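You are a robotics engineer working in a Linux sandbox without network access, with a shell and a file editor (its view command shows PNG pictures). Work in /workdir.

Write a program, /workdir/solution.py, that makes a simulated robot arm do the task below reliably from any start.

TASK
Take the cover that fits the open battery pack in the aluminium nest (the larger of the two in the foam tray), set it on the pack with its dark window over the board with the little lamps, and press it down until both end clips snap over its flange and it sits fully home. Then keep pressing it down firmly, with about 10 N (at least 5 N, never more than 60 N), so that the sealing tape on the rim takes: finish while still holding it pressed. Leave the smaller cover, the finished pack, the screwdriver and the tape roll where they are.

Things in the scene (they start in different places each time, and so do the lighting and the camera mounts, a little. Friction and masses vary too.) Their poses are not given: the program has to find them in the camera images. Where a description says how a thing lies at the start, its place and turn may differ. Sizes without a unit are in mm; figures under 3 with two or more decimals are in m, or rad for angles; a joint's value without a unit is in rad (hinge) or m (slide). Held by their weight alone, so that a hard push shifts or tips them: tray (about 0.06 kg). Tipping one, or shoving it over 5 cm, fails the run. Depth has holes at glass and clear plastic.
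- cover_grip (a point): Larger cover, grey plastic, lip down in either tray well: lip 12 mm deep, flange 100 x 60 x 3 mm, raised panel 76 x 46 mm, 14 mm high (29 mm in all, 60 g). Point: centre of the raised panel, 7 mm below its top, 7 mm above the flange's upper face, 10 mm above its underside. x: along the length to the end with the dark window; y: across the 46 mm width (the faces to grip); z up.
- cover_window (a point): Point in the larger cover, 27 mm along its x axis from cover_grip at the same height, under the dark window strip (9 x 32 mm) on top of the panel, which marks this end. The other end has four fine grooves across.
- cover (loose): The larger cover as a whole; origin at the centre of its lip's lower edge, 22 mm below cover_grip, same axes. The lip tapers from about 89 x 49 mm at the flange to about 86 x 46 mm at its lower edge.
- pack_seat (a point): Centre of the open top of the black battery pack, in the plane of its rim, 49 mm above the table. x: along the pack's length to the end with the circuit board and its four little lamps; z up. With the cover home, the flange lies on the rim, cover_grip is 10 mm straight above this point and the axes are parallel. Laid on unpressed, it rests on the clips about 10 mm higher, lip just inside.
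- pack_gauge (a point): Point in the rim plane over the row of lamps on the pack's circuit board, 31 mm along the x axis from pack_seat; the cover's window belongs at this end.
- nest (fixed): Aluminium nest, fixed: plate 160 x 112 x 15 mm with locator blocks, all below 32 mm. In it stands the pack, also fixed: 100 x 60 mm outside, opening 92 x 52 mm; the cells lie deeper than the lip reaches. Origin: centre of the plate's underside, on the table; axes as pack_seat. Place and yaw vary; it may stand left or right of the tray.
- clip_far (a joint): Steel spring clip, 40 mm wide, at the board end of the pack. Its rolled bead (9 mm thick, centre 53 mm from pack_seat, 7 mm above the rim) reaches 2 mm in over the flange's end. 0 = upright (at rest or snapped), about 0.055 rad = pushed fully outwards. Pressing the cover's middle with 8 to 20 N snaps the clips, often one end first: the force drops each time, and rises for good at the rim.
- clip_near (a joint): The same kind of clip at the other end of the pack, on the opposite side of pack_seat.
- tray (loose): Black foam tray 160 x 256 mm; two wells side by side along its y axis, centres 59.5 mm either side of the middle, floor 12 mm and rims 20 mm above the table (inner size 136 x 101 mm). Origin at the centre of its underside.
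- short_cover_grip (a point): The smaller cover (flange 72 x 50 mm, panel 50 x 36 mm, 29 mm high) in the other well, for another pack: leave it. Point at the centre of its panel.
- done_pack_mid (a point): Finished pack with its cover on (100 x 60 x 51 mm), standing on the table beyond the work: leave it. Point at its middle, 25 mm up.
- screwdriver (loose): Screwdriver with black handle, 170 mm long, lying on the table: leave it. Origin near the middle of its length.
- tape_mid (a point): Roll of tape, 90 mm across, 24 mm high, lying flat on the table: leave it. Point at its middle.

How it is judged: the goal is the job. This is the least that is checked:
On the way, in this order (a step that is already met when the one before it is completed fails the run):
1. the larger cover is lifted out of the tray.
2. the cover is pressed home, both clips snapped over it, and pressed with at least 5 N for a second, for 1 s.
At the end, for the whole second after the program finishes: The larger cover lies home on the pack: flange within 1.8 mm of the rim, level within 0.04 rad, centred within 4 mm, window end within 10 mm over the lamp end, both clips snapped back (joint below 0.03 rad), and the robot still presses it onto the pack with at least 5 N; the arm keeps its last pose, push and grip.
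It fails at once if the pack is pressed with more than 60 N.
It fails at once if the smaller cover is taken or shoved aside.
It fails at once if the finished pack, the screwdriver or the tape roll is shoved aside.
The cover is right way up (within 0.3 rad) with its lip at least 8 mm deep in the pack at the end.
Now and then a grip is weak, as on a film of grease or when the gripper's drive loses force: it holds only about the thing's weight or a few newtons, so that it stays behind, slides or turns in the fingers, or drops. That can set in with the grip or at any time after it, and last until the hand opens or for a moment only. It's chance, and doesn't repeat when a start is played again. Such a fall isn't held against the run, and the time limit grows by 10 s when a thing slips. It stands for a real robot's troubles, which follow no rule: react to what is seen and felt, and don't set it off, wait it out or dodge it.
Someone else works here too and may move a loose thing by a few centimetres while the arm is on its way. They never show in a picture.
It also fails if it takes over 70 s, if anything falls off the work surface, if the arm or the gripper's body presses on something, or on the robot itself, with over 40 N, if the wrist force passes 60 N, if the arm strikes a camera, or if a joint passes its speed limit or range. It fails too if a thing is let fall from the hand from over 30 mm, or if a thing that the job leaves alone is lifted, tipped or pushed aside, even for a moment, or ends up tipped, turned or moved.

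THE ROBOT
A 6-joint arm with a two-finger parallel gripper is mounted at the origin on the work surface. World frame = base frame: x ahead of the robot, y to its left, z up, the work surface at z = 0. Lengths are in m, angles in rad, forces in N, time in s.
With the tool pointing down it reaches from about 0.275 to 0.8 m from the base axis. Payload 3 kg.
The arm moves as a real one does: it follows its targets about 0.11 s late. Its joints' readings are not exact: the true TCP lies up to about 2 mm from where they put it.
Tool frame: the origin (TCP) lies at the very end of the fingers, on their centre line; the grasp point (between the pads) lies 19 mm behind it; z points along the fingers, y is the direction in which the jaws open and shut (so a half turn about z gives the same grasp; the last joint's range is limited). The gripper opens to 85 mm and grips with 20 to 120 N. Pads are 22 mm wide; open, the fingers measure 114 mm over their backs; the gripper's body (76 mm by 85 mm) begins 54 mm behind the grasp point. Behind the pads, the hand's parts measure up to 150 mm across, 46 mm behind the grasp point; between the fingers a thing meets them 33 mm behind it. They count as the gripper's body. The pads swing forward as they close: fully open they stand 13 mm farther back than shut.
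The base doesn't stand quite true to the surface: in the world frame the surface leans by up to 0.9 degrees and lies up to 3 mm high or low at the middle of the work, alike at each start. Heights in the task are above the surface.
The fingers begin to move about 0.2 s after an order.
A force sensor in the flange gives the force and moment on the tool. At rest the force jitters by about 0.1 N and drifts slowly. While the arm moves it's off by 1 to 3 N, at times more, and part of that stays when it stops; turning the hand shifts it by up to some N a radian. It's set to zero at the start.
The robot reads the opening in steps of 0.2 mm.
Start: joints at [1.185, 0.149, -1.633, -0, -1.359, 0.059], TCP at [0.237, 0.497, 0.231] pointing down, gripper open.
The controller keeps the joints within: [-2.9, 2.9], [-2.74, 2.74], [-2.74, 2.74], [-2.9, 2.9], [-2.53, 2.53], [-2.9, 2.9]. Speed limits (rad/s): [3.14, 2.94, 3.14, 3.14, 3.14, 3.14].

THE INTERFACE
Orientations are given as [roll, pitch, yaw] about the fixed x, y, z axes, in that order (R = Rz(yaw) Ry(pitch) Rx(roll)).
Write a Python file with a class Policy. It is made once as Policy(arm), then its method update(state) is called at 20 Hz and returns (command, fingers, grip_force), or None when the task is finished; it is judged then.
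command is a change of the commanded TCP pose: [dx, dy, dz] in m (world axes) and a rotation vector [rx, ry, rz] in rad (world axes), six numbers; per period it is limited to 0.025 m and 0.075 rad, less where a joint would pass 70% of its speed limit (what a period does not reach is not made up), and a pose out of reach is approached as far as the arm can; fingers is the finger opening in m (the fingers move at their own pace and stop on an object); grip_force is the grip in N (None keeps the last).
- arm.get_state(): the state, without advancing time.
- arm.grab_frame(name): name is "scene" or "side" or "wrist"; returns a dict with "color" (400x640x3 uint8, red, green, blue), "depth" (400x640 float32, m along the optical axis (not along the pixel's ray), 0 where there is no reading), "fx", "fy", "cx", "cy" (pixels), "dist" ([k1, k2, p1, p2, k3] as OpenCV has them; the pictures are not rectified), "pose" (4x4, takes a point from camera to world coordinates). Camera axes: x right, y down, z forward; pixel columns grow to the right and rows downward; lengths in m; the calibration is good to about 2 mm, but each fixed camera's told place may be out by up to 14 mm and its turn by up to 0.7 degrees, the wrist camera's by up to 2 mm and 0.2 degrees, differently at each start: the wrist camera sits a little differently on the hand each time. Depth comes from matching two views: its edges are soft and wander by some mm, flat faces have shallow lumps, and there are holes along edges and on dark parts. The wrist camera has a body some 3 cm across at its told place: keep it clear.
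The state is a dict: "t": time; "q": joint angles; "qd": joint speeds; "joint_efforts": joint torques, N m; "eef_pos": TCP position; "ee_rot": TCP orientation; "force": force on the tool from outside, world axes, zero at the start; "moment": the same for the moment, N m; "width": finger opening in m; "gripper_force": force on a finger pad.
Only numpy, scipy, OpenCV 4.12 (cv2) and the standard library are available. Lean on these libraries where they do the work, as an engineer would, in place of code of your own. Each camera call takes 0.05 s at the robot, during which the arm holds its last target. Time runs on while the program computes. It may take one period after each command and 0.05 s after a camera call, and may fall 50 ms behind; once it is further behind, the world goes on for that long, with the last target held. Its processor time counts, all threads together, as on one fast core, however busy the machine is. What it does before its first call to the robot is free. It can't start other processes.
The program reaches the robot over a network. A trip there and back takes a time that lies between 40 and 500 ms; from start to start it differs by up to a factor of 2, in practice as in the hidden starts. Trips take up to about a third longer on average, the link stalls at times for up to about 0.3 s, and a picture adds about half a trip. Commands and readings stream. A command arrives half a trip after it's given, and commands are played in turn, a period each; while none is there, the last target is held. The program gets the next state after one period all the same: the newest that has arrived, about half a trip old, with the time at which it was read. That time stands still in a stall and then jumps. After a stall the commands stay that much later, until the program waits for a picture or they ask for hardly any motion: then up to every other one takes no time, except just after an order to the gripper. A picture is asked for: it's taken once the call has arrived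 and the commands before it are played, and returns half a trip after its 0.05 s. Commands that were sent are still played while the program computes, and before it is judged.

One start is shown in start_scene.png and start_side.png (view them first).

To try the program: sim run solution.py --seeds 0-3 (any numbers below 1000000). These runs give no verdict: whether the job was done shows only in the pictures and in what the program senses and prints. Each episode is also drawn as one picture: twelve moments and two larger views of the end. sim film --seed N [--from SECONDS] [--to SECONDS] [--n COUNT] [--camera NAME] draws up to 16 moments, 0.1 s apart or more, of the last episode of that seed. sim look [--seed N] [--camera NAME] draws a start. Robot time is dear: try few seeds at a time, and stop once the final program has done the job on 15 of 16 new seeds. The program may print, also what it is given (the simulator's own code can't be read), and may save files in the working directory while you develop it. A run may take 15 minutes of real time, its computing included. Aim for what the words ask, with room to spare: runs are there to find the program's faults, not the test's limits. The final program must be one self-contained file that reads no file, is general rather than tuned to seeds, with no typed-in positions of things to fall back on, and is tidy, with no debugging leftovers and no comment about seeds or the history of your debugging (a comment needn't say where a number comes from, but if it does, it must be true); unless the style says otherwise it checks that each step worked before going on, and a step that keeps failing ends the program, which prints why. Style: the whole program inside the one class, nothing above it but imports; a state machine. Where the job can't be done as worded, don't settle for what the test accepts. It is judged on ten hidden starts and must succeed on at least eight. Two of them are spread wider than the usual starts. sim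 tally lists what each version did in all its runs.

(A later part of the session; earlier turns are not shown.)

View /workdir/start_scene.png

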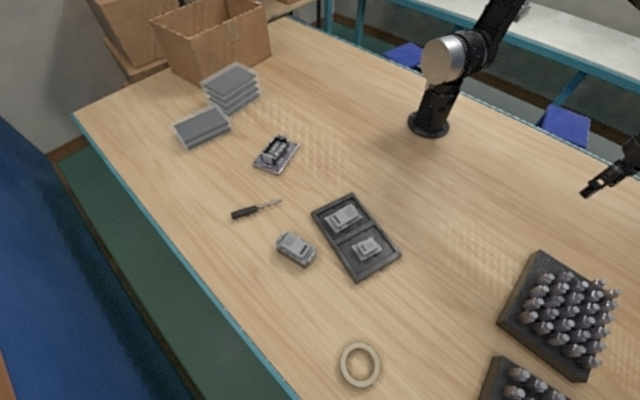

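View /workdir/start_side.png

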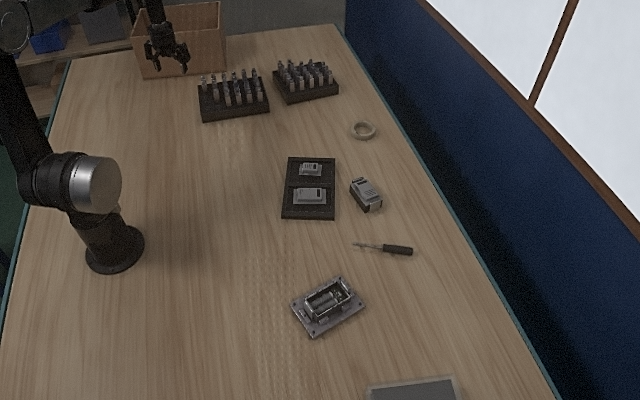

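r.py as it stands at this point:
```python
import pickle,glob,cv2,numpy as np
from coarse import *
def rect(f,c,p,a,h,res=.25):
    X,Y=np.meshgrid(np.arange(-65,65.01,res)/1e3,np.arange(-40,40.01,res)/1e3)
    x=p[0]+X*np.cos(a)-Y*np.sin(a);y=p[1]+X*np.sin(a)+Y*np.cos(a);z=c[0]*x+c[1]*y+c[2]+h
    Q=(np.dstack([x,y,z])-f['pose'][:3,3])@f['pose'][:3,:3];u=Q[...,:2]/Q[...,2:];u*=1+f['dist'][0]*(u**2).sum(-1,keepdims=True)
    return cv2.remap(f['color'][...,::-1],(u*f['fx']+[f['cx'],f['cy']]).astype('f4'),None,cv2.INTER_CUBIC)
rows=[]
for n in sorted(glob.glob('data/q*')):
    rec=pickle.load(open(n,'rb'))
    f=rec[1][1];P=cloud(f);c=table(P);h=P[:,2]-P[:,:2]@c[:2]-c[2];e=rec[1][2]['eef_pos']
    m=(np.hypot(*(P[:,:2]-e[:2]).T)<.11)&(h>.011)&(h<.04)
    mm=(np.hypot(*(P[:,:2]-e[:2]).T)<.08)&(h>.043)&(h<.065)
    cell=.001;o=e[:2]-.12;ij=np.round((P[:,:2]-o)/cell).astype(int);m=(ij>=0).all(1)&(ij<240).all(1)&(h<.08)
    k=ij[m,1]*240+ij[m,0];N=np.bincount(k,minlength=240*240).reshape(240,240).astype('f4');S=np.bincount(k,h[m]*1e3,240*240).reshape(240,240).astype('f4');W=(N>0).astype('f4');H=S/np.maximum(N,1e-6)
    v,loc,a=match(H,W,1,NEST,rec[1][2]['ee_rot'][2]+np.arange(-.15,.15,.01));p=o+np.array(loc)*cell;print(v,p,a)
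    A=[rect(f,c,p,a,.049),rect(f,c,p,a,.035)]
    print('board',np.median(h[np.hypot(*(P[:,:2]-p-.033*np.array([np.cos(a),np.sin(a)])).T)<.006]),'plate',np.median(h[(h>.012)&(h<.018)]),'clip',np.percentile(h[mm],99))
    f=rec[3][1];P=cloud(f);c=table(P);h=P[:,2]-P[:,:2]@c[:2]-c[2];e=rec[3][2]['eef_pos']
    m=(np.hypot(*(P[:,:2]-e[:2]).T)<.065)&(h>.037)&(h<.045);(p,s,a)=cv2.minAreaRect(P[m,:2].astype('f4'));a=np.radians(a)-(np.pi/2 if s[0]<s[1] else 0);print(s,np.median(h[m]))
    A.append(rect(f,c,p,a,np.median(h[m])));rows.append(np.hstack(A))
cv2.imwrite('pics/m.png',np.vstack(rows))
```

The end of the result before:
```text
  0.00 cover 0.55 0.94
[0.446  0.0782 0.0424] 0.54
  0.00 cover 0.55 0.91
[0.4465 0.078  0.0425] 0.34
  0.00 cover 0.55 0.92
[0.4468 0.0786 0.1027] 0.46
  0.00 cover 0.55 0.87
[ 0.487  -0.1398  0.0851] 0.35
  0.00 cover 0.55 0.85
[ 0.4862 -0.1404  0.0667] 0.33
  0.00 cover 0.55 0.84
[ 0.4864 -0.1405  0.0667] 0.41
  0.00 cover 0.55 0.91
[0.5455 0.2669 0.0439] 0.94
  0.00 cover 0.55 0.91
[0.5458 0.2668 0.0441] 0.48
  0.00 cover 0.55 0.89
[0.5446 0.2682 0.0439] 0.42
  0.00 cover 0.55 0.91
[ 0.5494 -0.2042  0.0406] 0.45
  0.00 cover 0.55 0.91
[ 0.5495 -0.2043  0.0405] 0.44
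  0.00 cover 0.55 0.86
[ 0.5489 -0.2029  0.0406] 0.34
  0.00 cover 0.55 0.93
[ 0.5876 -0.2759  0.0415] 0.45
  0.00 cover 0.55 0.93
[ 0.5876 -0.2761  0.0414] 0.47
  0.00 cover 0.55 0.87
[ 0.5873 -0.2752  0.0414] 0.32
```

```bash
cd /workdir; sim run d.py --seeds 0-3
```

```text
seed 0: ran (49.93 s, 1.62 s of it while the program computed)
  peaks (forces smoothed over 0.04 s; joint_speed as a share of its limit): {'wrist_N': 23.6, 'joint_speed': 0.28}
  printed:
      0.00 -> survey
      0.00 survey [0.95 0.93 0.91] [array([ 0.445, -0.18 ]), array([0.565, 0.095]), array([ 0.735, -0.08 ])]
      0.00 -> locate_pack
      3.07 nest 0.9063507914543152
      3.07 pack 0.7099467515945435
      3.07 lamps [0.9159975051879883, 0.22853344678878784]
      3.07 seat [0.572  0.0986 0.0505] 0.176
      3.07 -> locate_cover
      5.03 cover 0.55 0.93
      5.03 -> grasp
      6.64 cover 0.55 0.89
      8.66 -> lift
      10.32 cover 0.55 0.91
      10.32 slip [-0.0004  0.0002  0.0005  0.0009 -0.0028 -0.0024] 21.908144652843475
      10.32 -> carry
      11.82 -> align
      12.54 cover 0.55 0.89
      12.54 align [-0.0002  0.0002 -0.02   -0.0001 -0.0004  0.0009]
      13.90 cover 0.55 0.89
      13.90 align [ 0.     -0.0001 -0.0001 -0.0002  0.0004 -0.0019]
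      13.90 -> press
      16.97 -> hold
    27.2 s: the sealing force does not settle
      27.17 -> hold
    37.2 s: the sealing force does not settle
      37.22 -> hold
      40.31 cover 0.55 0.88
    40.3 s: flange 5.3 mm over the rim, 0.8 mm off centre, tilted 0.098 rad
    40.3 s: the cover is not home yet
      40.31 -> press
      42.47 -> hold
      47.92 cover 0.55 0.85
    47.9 s: flange 0.6 mm over the rim, 1.4 mm off centre, tilted 0.002 rad
    48.5 s: the cover is home and pressed with 12.1 N
    id 571_99
    hold [0, 0, 0, 0, 0, 0, 2, 0, 0, 1, 2, 2, 10, 17, 17, 17, 17, 17, 17, 17, 17, 17, 17, 17, 17, 17, 17, 17, 17, 17, 17, 17, 17, 17, 17, 17, 17, 17, 17, 17, 17, 17, 17, 17, 17, 17, 17, 17, 17, 17, 17, 17, 17, 17, 17, 17, 17, 17, 17, 17, 17, 17, 17, 17, 17, 17, 17, 17, 17, 17, 17, 17, 17, 17, 17, 17, 17, 17, 17, 17, 17, 17, 17, 17, 17, 17, 17, 17, 17, 17, 16, 16, 17, 17, 16, 17, 16, 16, 16, 11, 10, 10, 10, 10, 10, 6, 0, 2, 11, 18, 19, 1, 3, 5, 6, 5, 5, 5, 5, 5, 5, 5, 5, 5, 5, 5, 5, 5, 11, 12, 12, 12, 12, 12, 12]
seed 1: ran (23.35 s, 1.94 s of it while the program computed)
  peaks (forces smoothed over 0.04 s; joint_speed as a share of its limit): {'wrist_N': 9.21, 'joint_speed': 0.27}
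  printed:
      0.00 -> survey
      0.00 survey [0.95 0.92 0.91] [array([ 0.605, -0.11 ]), array([0.54, 0.12]), array([ 0.72 , -0.005])]
      0.00 -> locate_pack
      2.94 nest 0.8845884203910828
      2.94 pack 0.6544831991195679
      2.94 lamps [0.9076510667800903, 0.22086776793003082]
      2.94 seat [0.5358 0.1227 0.0538] 0.358
      2.94 -> locate_cover
      4.94 cover 0.55 0.89
      4.94 -> grasp
      6.57 cover 0.55 0.88
      8.78 -> lift
      10.42 cover 0.55 0.82
      10.42 slip [-0.0001 -0.0021  0.0013  0.0033 -0.0022 -0.0046] 55.79131722450256
      10.42 -> carry
      11.53 -> align
      12.22 cover 0.55 0.81
      12.22 align [-0.0001  0.0005 -0.0201  0.0012 -0.0009  0.0003]
      13.57 cover 0.55 0.82
      13.57 align [-0.0001 -0.0001  0.0001 -0.0012  0.001  -0.0016]
      13.57 -> press
      16.53 -> hold
      21.43 cover 0.55 0.78
    21.4 s: flange -1.3 mm over the rim, 0.5 mm off centre, tilted 0.001 rad
    21.9 s: the cover is home and pressed with 9.2 N
    id 536_122
    hold [0, 0, 0, -1, 0, 0, 5, 8, 7, 5, 3, 0, -3, -4, -4, -4, -2, -2, -2, -2, 1, 2, 2, 2, 2, 9, 9, 9, 9, 9, 9, 9]
seed 2: ran (48.23 s, 1.61 s of it while the program computed)
  peaks (forces smoothed over 0.04 s; joint_speed as a share of its limit): {'wrist_N': 16.1, 'joint_speed': 0.34}
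  printed:
      0.00 -> survey
      0.00 survey [0.97 0.89 0.9 ] [array([0.535, 0.235]), array([ 0.485, -0.11 ]), array([ 0.775, -0.01 ])]
      0.00 -> locate_pack
      3.63 nest 0.8002932667732239
      3.63 pack 0.737224280834198
      3.63 lamps [0.9122909903526306, 0.17181278765201569]
      3.63 seat [ 0.4969 -0.1134  0.0481] -0.332
      3.63 -> locate_cover
      6.08 cover 0.55 0.92
      6.08 -> grasp
      7.72 cover 0.55 0.93
      9.62 -> lift
      11.34 cover 0.55 0.92
      11.34 slip [-0.0002 -0.0002  0.001  -0.0009 -0.0026 -0.0038] 57.023677825927734
      11.34 -> carry
      13.50 -> align
      14.24 cover 0.55 0.88
      14.24 align [-0.      0.     -0.0162 -0.002  -0.011   0.0059]
      15.56 cover 0.55 0.91
      15.56 align [-0.0002  0.0001 -0.0001  0.0005  0.0005  0.0029]
      15.56 -> press
      18.75 -> hold
    28.8 s: the sealing force does not settle
      28.80 -> hold
    38.8 s: the sealing force does not settle
      38.84 -> hold
      46.24 cover 0.55 0.89
    46.2 s: flange 0.6 mm over the rim, 0.3 mm off centre, tilted 0.001 rad
    46.8 s: the cover is home and pressed with 12.6 N
    id 497_-114
    hold [-1, 0, 0, -1, -1, 1, 3, 6, 8, 2, 3, -3, -4, -1, 1, 1, 16, 16, 16, 15, 16, 15, 16, 15, 15, 16, 15, 16, 16, 15, 16, 16, 16, 15, 16, 16, 16, 16, 16, 16, 16, 16, 16, 15, 16, 16, 16, 16, 16, 16, 16, 16, 16, 16, 16, 16, 16, 16, 16, 16, 16, 16, 16, 16, 16, 16, 16, 16, 16, 16, 16, 16, 16, 16, 16, 16, 16, 16, 15, 16, 16, 16, 16, 16, 16, 16, 16, 16, 16, 16, 16, 16, 16, 16, 16, 14, 14, 14, 14, 14, 14, 14, 14, 14, 14, 14, 14, 14, 14, 14, 14, 14, 14, 14, 14, 14, 13, 13, 13, 13, 12, 13, 12]
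seed 3: ran (61.12 s, 2.25 s of it while the program computed)
  peaks (forces smoothed over 0.04 s; joint_speed as a share of its limit): {'wrist_N': 18.67, 'joint_speed': 0.28}
  printed:
      0.00 -> survey
      0.00 survey [0.95 0.9  0.92] [array([ 0.6  , -0.285]), array([0.445, 0.24 ]), array([ 0.77, -0.  ])]
      0.00 -> locate_pack
      2.51 nest 0.8798844218254089
      2.51 pack 0.7559676170349121
      2.51 lamps [0.9010177254676819, 0.09922612458467484]
      2.51 seat [0.4491 0.2377 0.0503] 0.066
      2.51 -> locate_cover
      5.81 cover 0.55 0.9
      5.81 -> grasp
      7.47 cover 0.55 0.88
      9.53 -> lift
      11.23 cover 0.55 0.87
      11.23 slip [-0.0005 -0.0005  0.0009 -0.0011 -0.0032 -0.0052] 55.32348811626434
      11.23 -> carry
      14.57 -> align
      15.26 cover 0.55 0.89
      15.26 align [-0.      0.0002 -0.0201 -0.0013  0.      0.0005]
      16.68 cover 0.55 0.88
      16.68 align [-0.     -0.0001 -0.0001  0.0011 -0.0002  0.0002]
      16.68 -> press
      19.77 -> hold
    29.8 s: the sealing force does not settle
      29.82 -> hold
    39.8 s: the sealing force does not settle
      39.83 -> hold
    49.9 s: the sealing force does not settle
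      49.88 -> hold
      59.18 cover 0.55 0.87
    59.2 s: flange 0.9 mm over the rim, 0.3 mm off centre, tilted 0.001 rad
    59.7 s: the cover is home and pressed with 11.6 N
    id 449_238
    hold [0, 0, 1, 0, 0, 5, 9, 10, 3, 3, -1, -3, 0, 6, 6, 6, 18, 18, 19, 19, 19, 19, 19, 19, 19, 18, 19, 19, 19, 19, 18, 19, 19, 19, 19, 19, 19, 19, 19, 19, 19, 19, 19, 19, 19, 19, 19, 19, 18, 19, 19, 19, 19, 19, 19, 19, 19, 19, 19, 19, 19, 19, 19, 19, 19, 17, 17, 17, 17, 17, 17, 17, 17, 17, 17, 17, 16, 15, 15, 16, 15, 16, 16, 15, 15, 15, 15, 15, 15, 16, 16, 14, 14, 14, 14, 14, 14, 14, 14, 14, 14, 14, 14, 14, 14, 14, 14, 14, 14, 14, 14, 14, 14, 14, 14, 14, 14, 14, 13, 14, 14, 14, 14, 13, 13, 14, 14, 14, 14, -1, -9, -3, -3, -3, -3, -4, -4, -4, -3, -4, -3, -3, -3, -4, -3, -3, -4, -4, -4, -4, -3, -4, 2, -4, -2, -1, 0, 0, 3, 7, 8, 8, 9, 9, 9, 10, 10, 10, 10, 10]
seed 0 drawn, picture: /workdir/pics/film_11_0.png
seed 1 drawn, picture: /workdir/pics/film_11_1.png
seed 2 drawn, picture: /workdir/pics/film_11_2.png
seed 3 drawn, picture: /workdir/pics/film_11_3.png
4 run
```

```bash
cd /workdir; cat > lg.py <<'E'
import pickle,sys,numpy as np
F,L=pickle.load(open(f'data/r{sys.argv[1]}.pkl','rb'))
t0,t1,k=float(sys.argv[2]),float(sys.argv[3]),int(sys.argv[4])
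for tag,st,T,tare in [l for l in L if t0<=l[1]['t']<=t1][::k]:
    print(tag,'%.2f cmd %.2f meas %.2f'%(st['t'],T[2,3]*1e3,st['eef_pos'][2]*1e3),((st['eef_pos']-T[:3,3])[:2]*1e3).round(1),(st['force']-tare).round(1),st['joint_efforts'][1:3].round(1),round(st['width']*1e3,1),round(st['gripper_force']))
E
python3 lg.py 449_238 19 24 4;python3 lg.py 449_238 24 61 20; echo; python3 lg.py 536_122 16 23 4
```

```text
press 19.02 cmd 58.07 meas 60.27 [0.  0.4] [ 0.1 -0.3  3.3] [-1.3  5.7] 44.5 56
press 19.23 cmd 56.87 meas 59.14 [0.  0.4] [-0.8 -0.3  2.7] [-1.1  5.8] 44.5 56
press 19.43 cmd 55.67 meas 57.63 [-0.1  0.3] [ 0.1 -0.1 -1.2] [-3.2  7.1] 44.5 55
press 19.62 cmd 54.47 meas 56.36 [-0.2  0.2] [ 0.8 -0.6 -3.7] [-4.2  7.8] 44.5 55
hold 19.82 cmd 54.02 meas 55.57 [0.  0.4] [ 0.6  0.  -1. ] [-3.  7.] 44.5 55
hold 20.02 cmd 53.90 meas 55.06 [0.3 0.5] [0.1 0.5 5.8] [-1.2  6.1] 44.5 56
hold 20.23 cmd 53.86 meas 55.06 [0.3 0.5] [0.1 0.6 5.8] [1.5 5. ] 44.5 56
hold 20.43 cmd 53.81 meas 55.06 [0.4 0.5] [-0.8  0.1  5.7] [4.3 4. ] 44.5 56
hold 20.62 cmd 53.76 meas 55.06 [0.5 0.6] [-0.8 -0.2  5.4] [4.9 3.9] 44.5 56
hold 20.82 cmd 53.71 meas 55.06 [0.5 0.6] [-0.9  0.   5.5] [5.3 3.8] 44.5 56
hold 21.02 cmd 53.75 meas 55.00 [0.5 0.6] [-2.7 -0.3 18.3] [3.9 3.8] 44.5 57
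hold 21.23 cmd 53.82 meas 55.00 [0.5 0.6] [-2.6 -0.3 18.9] [3.7 3.8] 44.5 57
hold 21.43 cmd 53.89 meas 55.00 [0.5 0.6] [-2.2 -0.8 18.8] [3.2 3.9] 44.5 57
hold 21.62 cmd 53.96 meas 55.00 [0.5 0.6] [-2.6 -0.8 18.4] [2.8 3.9] 44.5 57
hold 21.82 cmd 54.03 meas 55.00 [0.5 0.6] [-2.5 -0.2 18.8] [2.3 4. ] 44.5 57
hold 22.02 cmd 54.10 meas 55.00 [0.5 0.6] [-2.6 -0.4 18.6] [1.7 4.1] 44.5 57
hold 22.23 cmd 54.17 meas 55.00 [0.5 0.6] [-2.5 -0.5 18.6] [1.2 4.2] 44.5 57
hold 22.42 cmd 54.24 meas 55.00 [0.5 0.6] [-2.6 -0.6 18.8] [0.8 4.3] 44.5 57
hold 22.62 cmd 54.30 meas 55.00 [0.5 0.6] [-2.4 -0.2 18.4] [0.3 4.3] 44.5 57
hold 22.82 cmd 54.37 meas 55.00 [0.5 0.6] [-2.6 -0.5 18.7] [-0.2  4.4] 44.5 57
hold 23.02 cmd 54.44 meas 55.00 [0.5 0.6] [-2.6 -0.5 18.6] [-0.7  4.5] 44.5 57
hold 23.22 cmd 54.51 meas 55.00 [0.5 0.6] [-2.3 -0.5 18.6] [-1.2  4.6] 44.5 57
hold 23.43 cmd 54.58 meas 55.00 [0.5 0.6] [-2.4 -0.6 18.5] [-1.7  4.7] 44.5 57
hold 23.62 cmd 54.65 meas 55.00 [0.5 0.6] [-2.2 -0.3 18.6] [-2.2  4.8] 44.5 57
hold 23.82 cmd 54.72 meas 55.00 [0.5 0.6] [-2.3 -0.6 18.8] [-2.7  4.8] 44.5 57
hold 24.02 cmd 54.79 meas 55.00 [0.5 0.6] [-2.3 -0.3 18.8] [-3.2  4.9] 44.5 57
hold 25.02 cmd 55.13 meas 55.00 [0.5 0.6] [-2.3 -0.3 18.7] [-5.7  5.3] 44.5 57
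hold 26.02 cmd 55.48 meas 55.00 [0.5 0.6] [-2.6 -0.5 18.7] [-8.2  5.8] 44.5 57
hold 27.02 cmd 55.82 meas 55.00 [0.5 0.6] [-2.6 -0.2 18.8] [-10.6   6.2] 44.5 57
hold 28.02 cmd 56.17 meas 55.00 [0.5 0.6] [-2.7 -0.7 18.6] [-13.1   6.6] 44.5 57
hold 29.02 cmd 56.51 meas 55.00 [0.5 0.6] [-2.2 -0.3 18.4] [-15.6   7. ] 44.5 57
hold 30.02 cmd 56.85 meas 55.00 [0.5 0.6] [-2.4 -0.6 18.9] [-18.    7.5] 44.5 57
hold 31.02 cmd 57.20 meas 55.00 [0.5 0.6] [-2.4 -0.5 18.7] [-20.5   7.9] 44.5 57
hold 32.02 cmd 57.55 meas 55.00 [0.5 0.6] [-2.5 -0.5 18.7] [-22.9   8.3] 44.5 57
hold 33.02 cmd 57.90 meas 55.00 [0.5 0.6] [-2.6 -0.6 18.8] [-25.4   8.7] 44.5 57
hold 34.02 cmd 58.17 meas 55.00 [0.5 0.6] [-0.2  0.9 17.4] [-27.5   9.1] 44.5 57
hold 35.02 cmd 58.45 meas 55.01 [0.5 0.6] [ 0.1  0.9 17. ] [-29.5   9.5] 44.5 57
hold 36.02 cmd 58.70 meas 55.01 [0.4 0.6] [ 2.2  1.8 15.4] [-31.4   9.8] 44.5 57
hold 37.02 cmd 58.90 meas 55.01 [0.4 0.6] [ 1.9  2.2 15.5] [-32.8  10.1] 44.5 57
hold 38.02 cmd 59.10 meas 55.01 [0.4 0.6] [ 2.3  1.8 15.6] [-34.2  10.3] 44.5 57
hold 39.02 cmd 59.30 meas 55.01 [0.4 0.6] [ 1.8  2.  15.4] [-35.6  10.6] 44.5 57
hold 40.02 cmd 59.48 meas 55.02 [0.4 0.6] [ 4.1  2.8 14.2] [-37.   10.8] 44.5 57
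hold 41.02 cmd 59.62 meas 55.02 [0.4 0.6] [ 4.3  3.  14.1] [-38.  11.] 44.5 57
hold 42.02 cmd 59.76 meas 55.02 [0.4 0.6] [ 4.1  3.1 14.2] [-38.9  11.2] 44.5 57
hold 43.02 cmd 59.90 meas 55.02 [0.4 0.6] [ 4.1  2.9 14. ] [-39.9  11.3] 44.5 57
hold 44.02 cmd 60.04 meas 55.02 [0.4 0.6] [ 4.2  3.1 14.1] [-40.9  11.5] 44.5 57
hold 45.02 cmd 60.17 meas 55.02 [0.2 0.5] [ 3.6  2.9 13.9] [-41.9  11.7] 44.5 57
hold 46.02 cmd 60.29 meas 55.02 [0.2 0.4] [ 3.9  3.  13.7] [-42.7  11.8] 44.5 57
hold 47.02 cmd 60.41 meas 55.02 [0.2 0.5] [ 3.9  2.6 13.7] [-43.6  12. ] 44.5 57
hold 48.02 cmd 60.53 meas 55.02 [0.2 0.5] [ 3.8  2.9 13.8] [-44.4  12.2] 44.5 57
hold 49.02 cmd 60.62 meas 55.06 [-0.2  0.3] [2.1 1.4 4.5] [-42.7  12.3] 44.5 56
hold 50.02 cmd 59.79 meas 59.74 [-0.7 -0.6] [ 6.3  0.5 -3.4] [-45.7  25.8] 44.5 55
hold 51.02 cmd 58.89 meas 59.74 [-0.7 -0.6] [ 6.3  0.6 -3.4] [-39.3  24.7] 44.5 55
hold 52.02 cmd 57.99 meas 59.74 [-0.7 -0.6] [ 6.2  0.6 -3.6] [-32.9  23.5] 44.5 55
hold 53.02 cmd 57.09 meas 59.74 [-0.7 -0.6] [ 5.9  0.7 -3.4] [-26.5  22.4] 44.5 55
hold 54.02 cmd 56.19 meas 59.74 [-0.7 -0.6] [ 6.1  0.6 -3.6] [-20.1  21.3] 44.5 55
hold 55.01 cmd 55.29 meas 58.00 [-0.  -0.1] [-0.3 -0.3 -1. ] [-2.3 21.4] 44.5 55
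hold 56.02 cmd 54.39 meas 55.25 [0.3 0. ] [ 0.1  0.  -0.1] [-2.9 22. ] 44.5 55
hold 57.02 cmd 53.94 meas 55.05 [0.4 0.1] [-0.5 -0.2  8.1] [ 0.9 20. ] 44.5 56
hold 58.02 cmd 53.85 meas 55.04 [0.4 0. ] [-0.7 -0.4  9.6] [ 1.6 19.9] 44.5 56
hold 59.38 cmd 53.82 meas 55.04 [0.4 0. ] [-0.9 -0.1 10. ] [ 1.8 19.8] 44.5 56

press 16.03 cmd 60.59 meas 63.14 [0.6 0.7] [-0.9 -1.   3.7] [-3.   4.6] 44.3 56
press 16.23 cmd 59.39 meas 61.84 [0.5 0.7] [1.5 0.2 3.5] [-3.3  4. ] 44.3 56
press 16.43 cmd 58.19 meas 60.51 [0.3 0.6] [2.6 0.4 2. ] [-3.8  4.3] 44.3 56
hold 16.63 cmd 57.92 meas 58.68 [-0.4  0.4] [ 2.5  1.3 -4. ] [-6.9  6.6] 44.3 55
hold 16.83 cmd 57.74 meas 58.02 [-0.4  0.4] [ 1.9  0.7 -4. ] [-7.5  7.2] 44.3 55
hold 17.03 cmd 57.56 meas 58.01 [-0.4  0.4] [ 1.7  0.5 -3.7] [-7.5  8.1] 44.3 55
hold 17.23 cmd 57.38 meas 58.00 [-0.3  0.4] [ 1.   0.7 -3.7] [-6.5  8.9] 44.3 55
hold 17.43 cmd 57.20 meas 58.00 [-0.2  0.5] [ 0.3  0.7 -3.9] [-4.6  9.5] 44.3 55
hold 17.63 cmd 57.02 meas 57.96 [-0.2  0.5] [ 0.   0.6 -3.9] [-4.2  9.9] 44.3 55
hold 17.83 cmd 56.84 meas 57.34 [-0.1  0.5] [ 1.   1.3 -1.7] [-6.6 10.1] 44.3 56
hold 18.02 cmd 56.66 meas 57.33 [-0.1  0.5] [ 1.2  1.2 -1.7] [-6.4 10.1] 44.3 56
hold 18.23 cmd 56.48 meas 57.34 [-0.1  0.5] [ 1.   1.1 -1.6] [-5.3  9.9] 44.3 56
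hold 18.43 cmd 56.30 meas 57.36 [0.3 0.2] [-0.8  0.2 -2.5] [-3.2  9.6] 44.3 56
hold 18.63 cmd 56.12 meas 57.13 [0.2 0.2] [ 0.7  0.7 -0.6] [-5.9  9.2] 44.3 56
hold 18.83 cmd 55.99 meas 56.74 [0.2 0.2] [-0.7 -0.1  2.2] [-5.6  8.5] 44.3 56
hold 19.03 cmd 55.91 meas 56.75 [0.2 0.2] [-0.4 -0.6  2.4] [-5.2  7.6] 44.3 56
hold 19.23 cmd 55.83 meas 56.74 [0.2 0.2] [-0.3 -0.4  2.1] [-4.8  6.8] 44.3 56
hold 19.43 cmd 55.75 meas 56.75 [0.5 0.3] [-0.5 -0.5  2.5] [-3.9  5.8] 44.3 56
hold 19.63 cmd 55.68 meas 56.75 [0.5 0.3] [-0.4 -0.5  2.2] [-2.5  4.8] 44.3 56
hold 19.83 cmd 55.60 meas 56.75 [0.5 0.3] [-0.4 -0.5  2.1] [-0.6  3.7] 44.3 56
hold 20.03 cmd 55.56 meas 56.71 [0.5 0.3] [-1.  -0.5  9.4] [1.  3.7] 44.3 57
hold 20.23 cmd 55.54 meas 56.70 [0.5 0.3] [-0.9 -0.3  9.1] [1.3 3.6] 44.3 57
hold 20.43 cmd 55.52 meas 56.70 [0.5 0.3] [-1.1 -0.5  9.1] [1.4 3.6] 44.3 57
hold 20.63 cmd 55.51 meas 56.70 [0.5 0.3] [-0.9 -0.5  9.3] [1.5 3.6] 44.3 57
hold 20.83 cmd 55.50 meas 56.70 [0.5 0.3] [-1.1 -0.8  9.2] [1.6 3.6] 44.3 57
hold 21.03 cmd 55.50 meas 56.70 [0.5 0.3] [-1.2 -0.5  9.2] [1.6 3.6] 44.3 57
hold 21.68 cmd 55.50 meas 56.70 [0.5 0.3] [-1.  -0.5  9.5] [1.6 3.6] 44.3 57
hold 21.88 cmd 55.48 meas 56.70 [0.5 0.3] [-0.9 -0.4  9.3] [1.7 3.6] 44.3 57
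```

```bash
cd /workdir; python3 lg.py 571_99 8 18.5 4;python3 lg.py 571_99 39 49 5
```

View /workdir/pics/film_11_0.png

```text
grasp 8.01 cmd 27.43 meas 28.03 [0.2 0.4] [0. 0. 0.] [-1.1  5.5] 61.9 0
grasp 8.21 cmd 27.43 meas 28.00 [0.3 0.6] [-0.2  0.1  0.5] [-1.9  5.5] 61.9 0
grasp 8.42 cmd 27.43 meas 27.95 [0.3 1. ] [-0.4 -0.   0.2] [-2.4  5.5] 57.3 0
grasp 8.60 cmd 27.43 meas 28.04 [0.4 0.9] [0.5 0.  9.3] [-2.6  5.5] 45.4 22
lift 8.81 cmd 36.43 meas 27.95 [0.3 1. ] [-0.   0.1  0.1] [-2.6  5.5] 45.4 22
lift 9.01 cmd 42.59 meas 27.97 [0.1 0.5] [-0.2 -0.4 -0.6] [-54.6  11.2] 45.4 21
lift 9.21 cmd 63.04 meas 35.22 [-3.1  1.3] [-0.5 -0.5 -1.1] [-42.9  25. ] 45.4 23
lift 9.41 cmd 83.49 meas 47.67 [-2.7  1.3] [-1.2 -0.2 -1.3] [-57.5  30.5] 45.4 23
lift 9.61 cmd 86.65 meas 72.96 [-0.   0.8] [ 0.4 -0.7 -0.3] [-37.5  27.5] 45.4 23
lift 9.80 cmd 86.65 meas 86.10 [0.5 0.6] [ 0.   0.1 -0.7] [-35.9  27.7] 45.4 23
carry 10.01 cmd 86.66 meas 87.22 [-0.3 -0.1] [-0.2 -0.5 -0.6] [-37.3  29.1] 45.4 23
carry 10.72 cmd 86.85 meas 87.28 [-10.7 -19.2] [-0.2 -0.2  0. ] [-29.7  31.5] 45.4 22
carry 10.90 cmd 87.27 meas 89.60 [-28.7 -56.1] [ 0.  -1.1 -1.3] [12.4 32. ] 45.4 22
carry 11.10 cmd 87.80 meas 90.20 [-41.3 -79. ] [-0.7 -1.8 -1.6] [10.5 33.6] 45.4 22
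carry 11.31 cmd 88.34 meas 90.87 [-43.2 -83. ] [-0.3 -0.7 -1.1] [12.8 34.1] 45.4 22
carry 11.51 cmd 88.75 meas 91.64 [-35.8 -69.9] [-0.2  0.5 -2.2] [ 7.5 32.8] 45.4 22
carry 11.71 cmd 88.95 meas 92.08 [-20.  -41.4] [ 0.2  0.4 -0.8] [-2.6 29.7] 45.4 22
align 11.91 cmd 88.96 meas 91.78 [ -3.5 -10.5] [ 0.4  1.3 -0.5] [-12.1  25.6] 45.4 22
align 12.11 cmd 88.96 meas 89.87 [ 0.  -0.5] [-0.2  0.8 -0.6] [-11.8  28.9] 45.4 22
align 12.72 cmd 87.05 meas 89.57 [ 0.4 -0.1] [-0.4  1.  -1.2] [-8.3 29.7] 45.4 22
align 12.92 cmd 75.87 meas 89.50 [ 0.5 -0.1] [-0.3  0.9 -0.9] [-2.2 28.1] 45.4 22
align 13.12 cmd 68.96 meas 85.29 [1.2 0.1] [-1.1  1.1 -0.4] [-2.9  9.2] 45.4 22
align 13.32 cmd 68.96 meas 73.71 [1.8 0.3] [-1.   0.5 -0.6] [-11.5   8.5] 45.4 22
align 13.52 cmd 68.96 meas 69.71 [0.4 0. ] [-1.3  1.8 -0.4] [-11.8   7.2] 45.4 22
press 14.12 cmd 68.06 meas 69.18 [ 0.1 -0.1] [ 0.2 -0.2  0. ] [-20.    7.1] 45.4 22
press 14.31 cmd 66.86 meas 69.10 [ 0.1 -0. ] [-0.1  0.  -0. ] [-18.   7.] 45.4 22
press 14.51 cmd 66.42 meas 68.83 [0.4 0. ] [ 0.1 -0.2  0.2] [-9.   7.1] 45.4 22
press 14.72 cmd 65.79 meas 68.04 [0.5 0.1] [ 0.  -0.4 -0.4] [-7.7  7. ] 45.4 22
press 14.91 cmd 64.59 meas 66.95 [ 0.2 -0. ] [ 0.4 -0.7 -0.3] [-7.8  7. ] 45.4 22
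press 15.11 cmd 63.57 meas 65.98 [ 0.2 -0. ] [ 0.2 -0.6  0. ] [-7.6  7. ] 45.4 22
press 15.32 cmd 62.37 meas 64.71 [ 0.2 -0. ] [ 0.3 -0.8  0.8] [-7.8  6.9] 45.4 22
press 15.52 cmd 61.49 meas 63.99 [0.4 0.4] [-0.4 -1.6  2.4] [-6.2  5. ] 45.4 22
press 15.72 cmd 60.45 meas 62.67 [0.4 0.4] [ 2.7 -0.1  1.4] [-6.7  5.8] 45.4 22
press 15.91 cmd 59.25 meas 61.34 [-0.2  0.3] [ 0.3  0.5 -0.1] [-7.8  6.6] 45.4 22
press 16.11 cmd 58.05 meas 60.35 [-0.2  0.3] [-0.  -0.  -0.1] [-7.7  6.8] 45.4 22
press 16.32 cmd 56.85 meas 59.18 [-0.1  0.3] [-1.1 -0.3  0.7] [-7.8  7.1] 45.4 21
press 16.52 cmd 56.01 meas 58.34 [0.3 0.4] [-0.2 -0.5  2.5] [-6.5  5.6] 45.4 22
press 16.72 cmd 55.01 meas 57.50 [0.6 0.4] [-0.3  0.   2.1] [-7.1  3.5] 45.4 22
press 16.92 cmd 53.90 meas 56.33 [0.1 0.3] [ 0.2 -0.8  6.8] [-4.9  5.2] 45.6 22
hold 17.12 cmd 53.90 meas 56.02 [0.2 0.3] [-1.6 -1.1 13.7] [-1.1  4.1] 45.6 22
hold 17.32 cmd 53.95 meas 55.75 [0.4 0.3] [-2.6 -1.7 16.8] [0.2 3.5] 45.8 22
hold 17.52 cmd 54.00 meas 55.75 [0.4 0.3] [-2.8 -1.6 16.9] [-0.   3.5] 45.8 22
hold 17.72 cmd 54.05 meas 55.75 [0.4 0.3] [-3.  -1.2 16.6] [-0.3  3.6] 45.8 22
hold 17.92 cmd 54.11 meas 55.74 [0.4 0.3] [-2.8 -1.6 16.9] [-0.7  3.7] 45.8 22
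hold 18.12 cmd 54.16 meas 55.75 [0.4 0.3] [-2.6 -1.5 16.8] [-1.   3.7] 45.8 22
hold 18.32 cmd 54.21 meas 55.74 [0.4 0.3] [-2.7 -1.7 16.8] [-1.3  3.8] 45.8 22
hold 39.02 cmd 59.58 meas 55.67 [-0.3  0.2] [-1.4 -1.5 10.3] [-35.5  10.2] 45.8 18
hold 39.27 cmd 59.57 meas 55.67 [-0.3  0.2] [-1.5 -1.3 10. ] [-35.4  10.2] 45.6 22
hold 39.51 cmd 59.56 meas 55.67 [-0.3  0.2] [-1.4 -1.4 10. ] [-35.4  10.2] 45.6 22
hold 39.77 cmd 59.56 meas 55.67 [-0.3  0.2] [-1.6 -1.4 10. ] [-35.3  10.1] 45.6 22
press 40.02 cmd 59.26 meas 55.67 [-0.2  0.3] [-1.5 -1.6 10.1] [-35.3  10.1] 45.6 22
press 40.68 cmd 57.76 meas 55.63 [-0.3  0.2] [-0.4 -1.8  6.4] [-12.6  22.1] 45.6 21
press 40.93 cmd 56.26 meas 56.84 [-1.3  0.1] [-0.2 -0.1 -0.2] [-6.8 28.9] 45.4 22
press 41.18 cmd 54.76 meas 56.83 [-0.  1.] [ 0.2 -1.5  1.7] [-6.8 28.6] 45.4 23
press 41.43 cmd 53.74 meas 56.57 [0.5 1.2] [-1.8 -2.5 11.1] [-2.9 25.4] 45.4 29
press 41.68 cmd 53.19 meas 56.29 [1.  1.3] [-3.6 -2.5 17.7] [-1.9 22.4] 45.8 22
press 41.93 cmd 52.89 meas 56.04 [1.2 1.4] [-3.3 -3.1 18.6] [-0.4 22.3] 45.8 22
press 42.18 cmd 51.69 meas 53.63 [0.4 1.2] [ 2.6 -6.7  1.2] [-9.1 25.6] 45.6 21
press 42.42 cmd 50.37 meas 52.54 [0.1 1.1] [  2.6 -10.    3. ] [-7.7 27.2] 45.6 22
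hold 42.68 cmd 50.30 meas 51.25 [0.2 1. ] [  4.1 -14.6   5.2] [-8.  26.4] 45.6 24
hold 42.93 cmd 50.24 meas 51.07 [0.2 1. ] [  3.8 -14.7   6.2] [-6.8 26.4] 45.6 24
hold 43.17 cmd 50.18 meas 51.05 [0.2 1. ] [  4.4 -15.1   5.2] [-6.5 26.3] 45.6 22
hold 43.44 cmd 50.12 meas 51.05 [0.2 1. ] [  4.2 -14.8   5. ] [-6.1 26.3] 45.6 22
hold 43.68 cmd 50.05 meas 51.06 [0.2 1. ] [  3.8 -14.7   5.1] [-5.7 26.2] 45.6 22
hold 43.88 cmd 49.98 meas 51.06 [0.2 1. ] [  4.2 -14.9   5.1] [-5.4 26.1] 45.6 22
hold 44.18 cmd 49.92 meas 51.06 [0.2 1. ] [  4.1 -14.8   5. ] [-5. 26.] 45.6 22
hold 44.43 cmd 49.85 meas 51.06 [0.2 1. ] [  4.3 -14.9   5.1] [-4.6 26. ] 45.6 22
hold 44.67 cmd 49.78 meas 51.06 [0.2 1. ] [  4.1 -14.8   4.9] [-4.2 25.9] 45.6 22
hold 44.93 cmd 49.72 meas 51.06 [0.2 1. ] [  4.1 -14.5   4.9] [-3.7 25.8] 45.6 22
hold 45.18 cmd 49.65 meas 51.06 [0.2 1. ] [  4.2 -14.8   5.1] [-3.3 25.8] 45.6 22
hold 45.43 cmd 49.58 meas 51.06 [0.2 1. ] [  3.9 -15.1   4.9] [-2.9 25.7] 45.6 22
hold 45.68 cmd 49.51 meas 51.06 [0.2 1. ] [  3.7 -14.9   4.9] [-2.4 25.6] 45.6 22
hold 45.93 cmd 49.45 meas 51.05 [0.2 1. ] [  4.  -14.5   5.2] [-2.  25.5] 45.6 22
hold 46.18 cmd 49.38 meas 51.06 [0.2 1. ] [  4.1 -14.8   4.8] [-1.6 25.5] 45.6 22
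hold 46.43 cmd 49.36 meas 50.91 [0.2 1. ] [  1.6 -15.   10.6] [-4.2 24.7] 45.6 22
hold 46.69 cmd 49.37 meas 50.89 [0.2 1. ] [  1.4 -15.   12.3] [-3.8 24.7] 45.6 22
hold 46.92 cmd 49.38 meas 50.89 [0.2 1. ] [  1.4 -15.1  12.1] [-3.9 24.7] 45.6 22
hold 47.18 cmd 49.39 meas 50.89 [0.2 1. ] [  1.3 -14.8  12.2] [-4.  24.7] 45.6 22
hold 47.43 cmd 49.39 meas 50.89 [0.2 1. ] [  1.6 -15.1  12.1] [-4.1 24.7] 45.6 22
hold 48.07 cmd 49.40 meas 50.89 [0.2 1. ] [  1.5 -15.2  12. ] [-4.1 24.8] 45.6 22
hold 48.32 cmd 49.41 meas 50.89 [0.2 1. ] [  1.2 -15.3  12. ] [-4.1 24.8] 45.6 22
```

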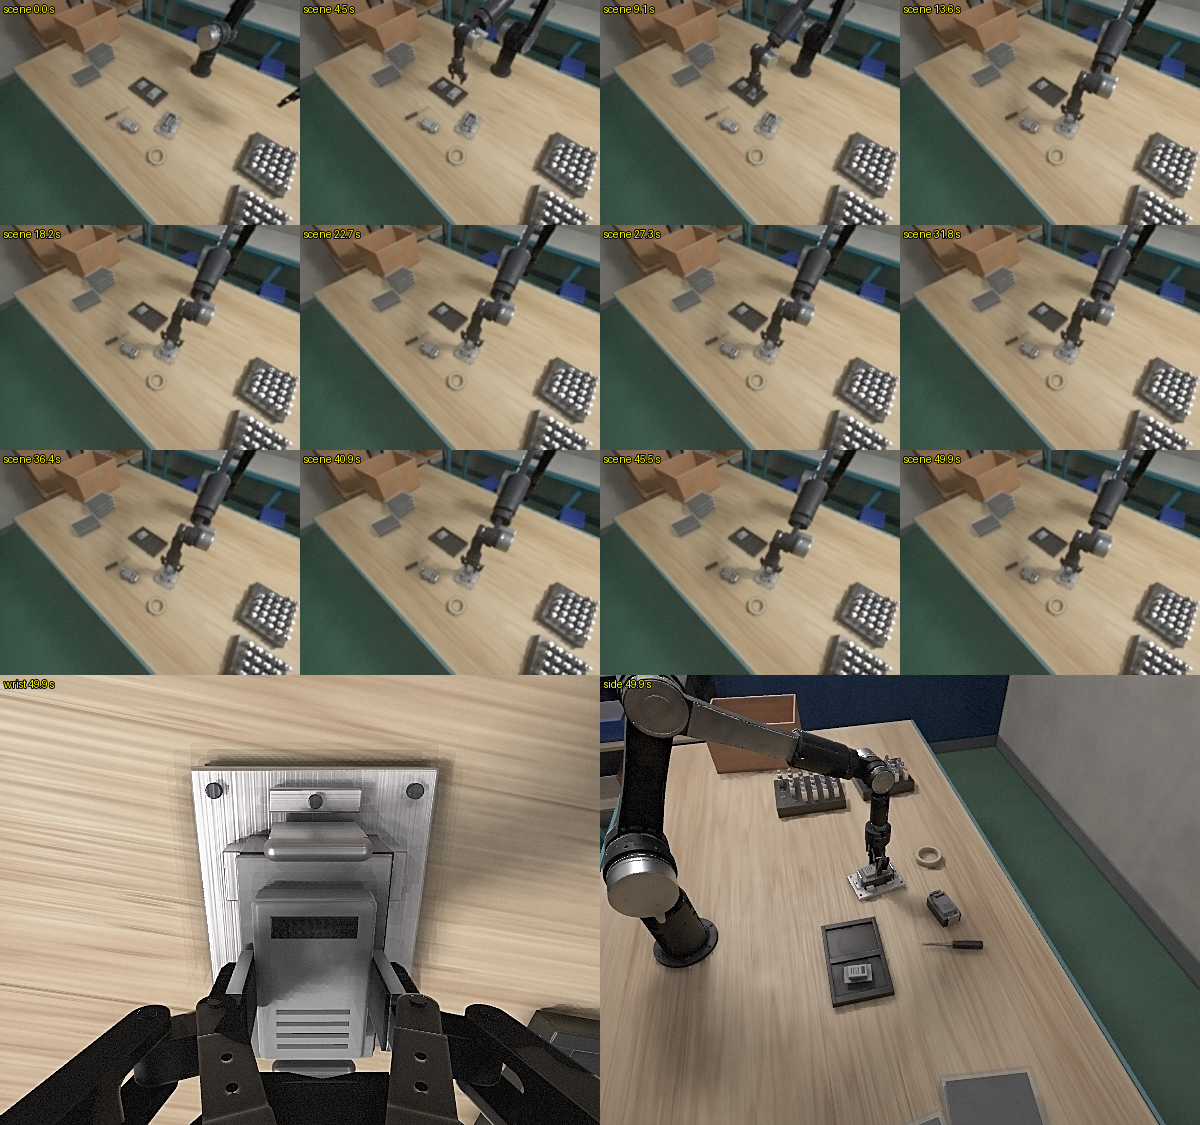

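```bash
cd /workdir; cat > fr.py <<'E'
import pickle,sys,numpy as np,cv2
from d import Policy,Rotation
np.set_printoptions(precision=3,suppress=True,linewidth=200)
F,L=pickle.load(open(f'data/r{sys.argv[1]}.pkl','rb'));S=Policy(None);S._dbg=lambda *a,**k:0;ims=[]
for f,st,seat,dp in F[1:]:
    S.state,S.seat,S.done_pack=st,seat,dp;c=S._find_cover(f)
    if c is not None:
        a=np.linalg.inv(seat)@c;b=np.linalg.inv(S._tool()@S._pose(roll=np.pi))@c
        print('%.1f'%st['t'],'seat',(a[:3,3]*1e3).round(1),Rotation.from_matrix(a[:3,:3]).as_rotvec(),'hand',(b[:3,3]*1e3).round(1),Rotation.from_matrix(b[:3,:3]).as_rotvec())
    im=f['color'][:,100:540,::-1].copy();cv2.putText(im,'%.1f'%st['t'],(5,20),0,.6,(0,255,255),2);ims.append(im)
ims=ims[-16:];ims+=[ims[0]*0]*(-len(ims)%4)
cv2.imwrite('pics/m.png',np.vstack([np.hstack(ims[i:i+4]) for i in range(0,len(ims),4)]))
E
python3 fr.py 571_99
```

View /workdir/pics/m.png

```text
5.0 seat [-158.2 -194.7   -7.5] [-0.002 -0.001 -0.161] hand [ 19.7  -0.2 -79. ] [-0.002  0.     0.015]
6.6 seat [-158.2 -195.3   -7.2] [-0.    -0.003 -0.16 ] hand [-0.2 -0.6 -8.6] [ 0.002 -0.     0.001]
10.3 seat [-158.4 -194.8   52.1] [ 0.002 -0.002 -0.158] hand [-0.4 -0.2 13.5] [0.001 0.003 0.002]
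12.5 seat [ 0.1 -0.3 52.9] [-0.001 -0.001 -0.001] hand [-0.2 -0.3 13.5] [0.001 0.003 0.002]
13.9 seat [ 0.1  0.1 32.3] [-0.001 -0.001  0.002] hand [-0.2 -0.2 13.6] [0.001 0.003 0.003]
40.3 seat [-0.8  0.3 22.3] [-0.001 -0.098 -0.003] hand [-0.8 -0.1 17.1] [ 0.    -0.095  0.001]
47.9 seat [-1.1  0.9 17.6] [ 0.     0.002 -0.001] hand [-2.3 -0.2 17. ] [ 0.003 -0.092 -0.002]
```

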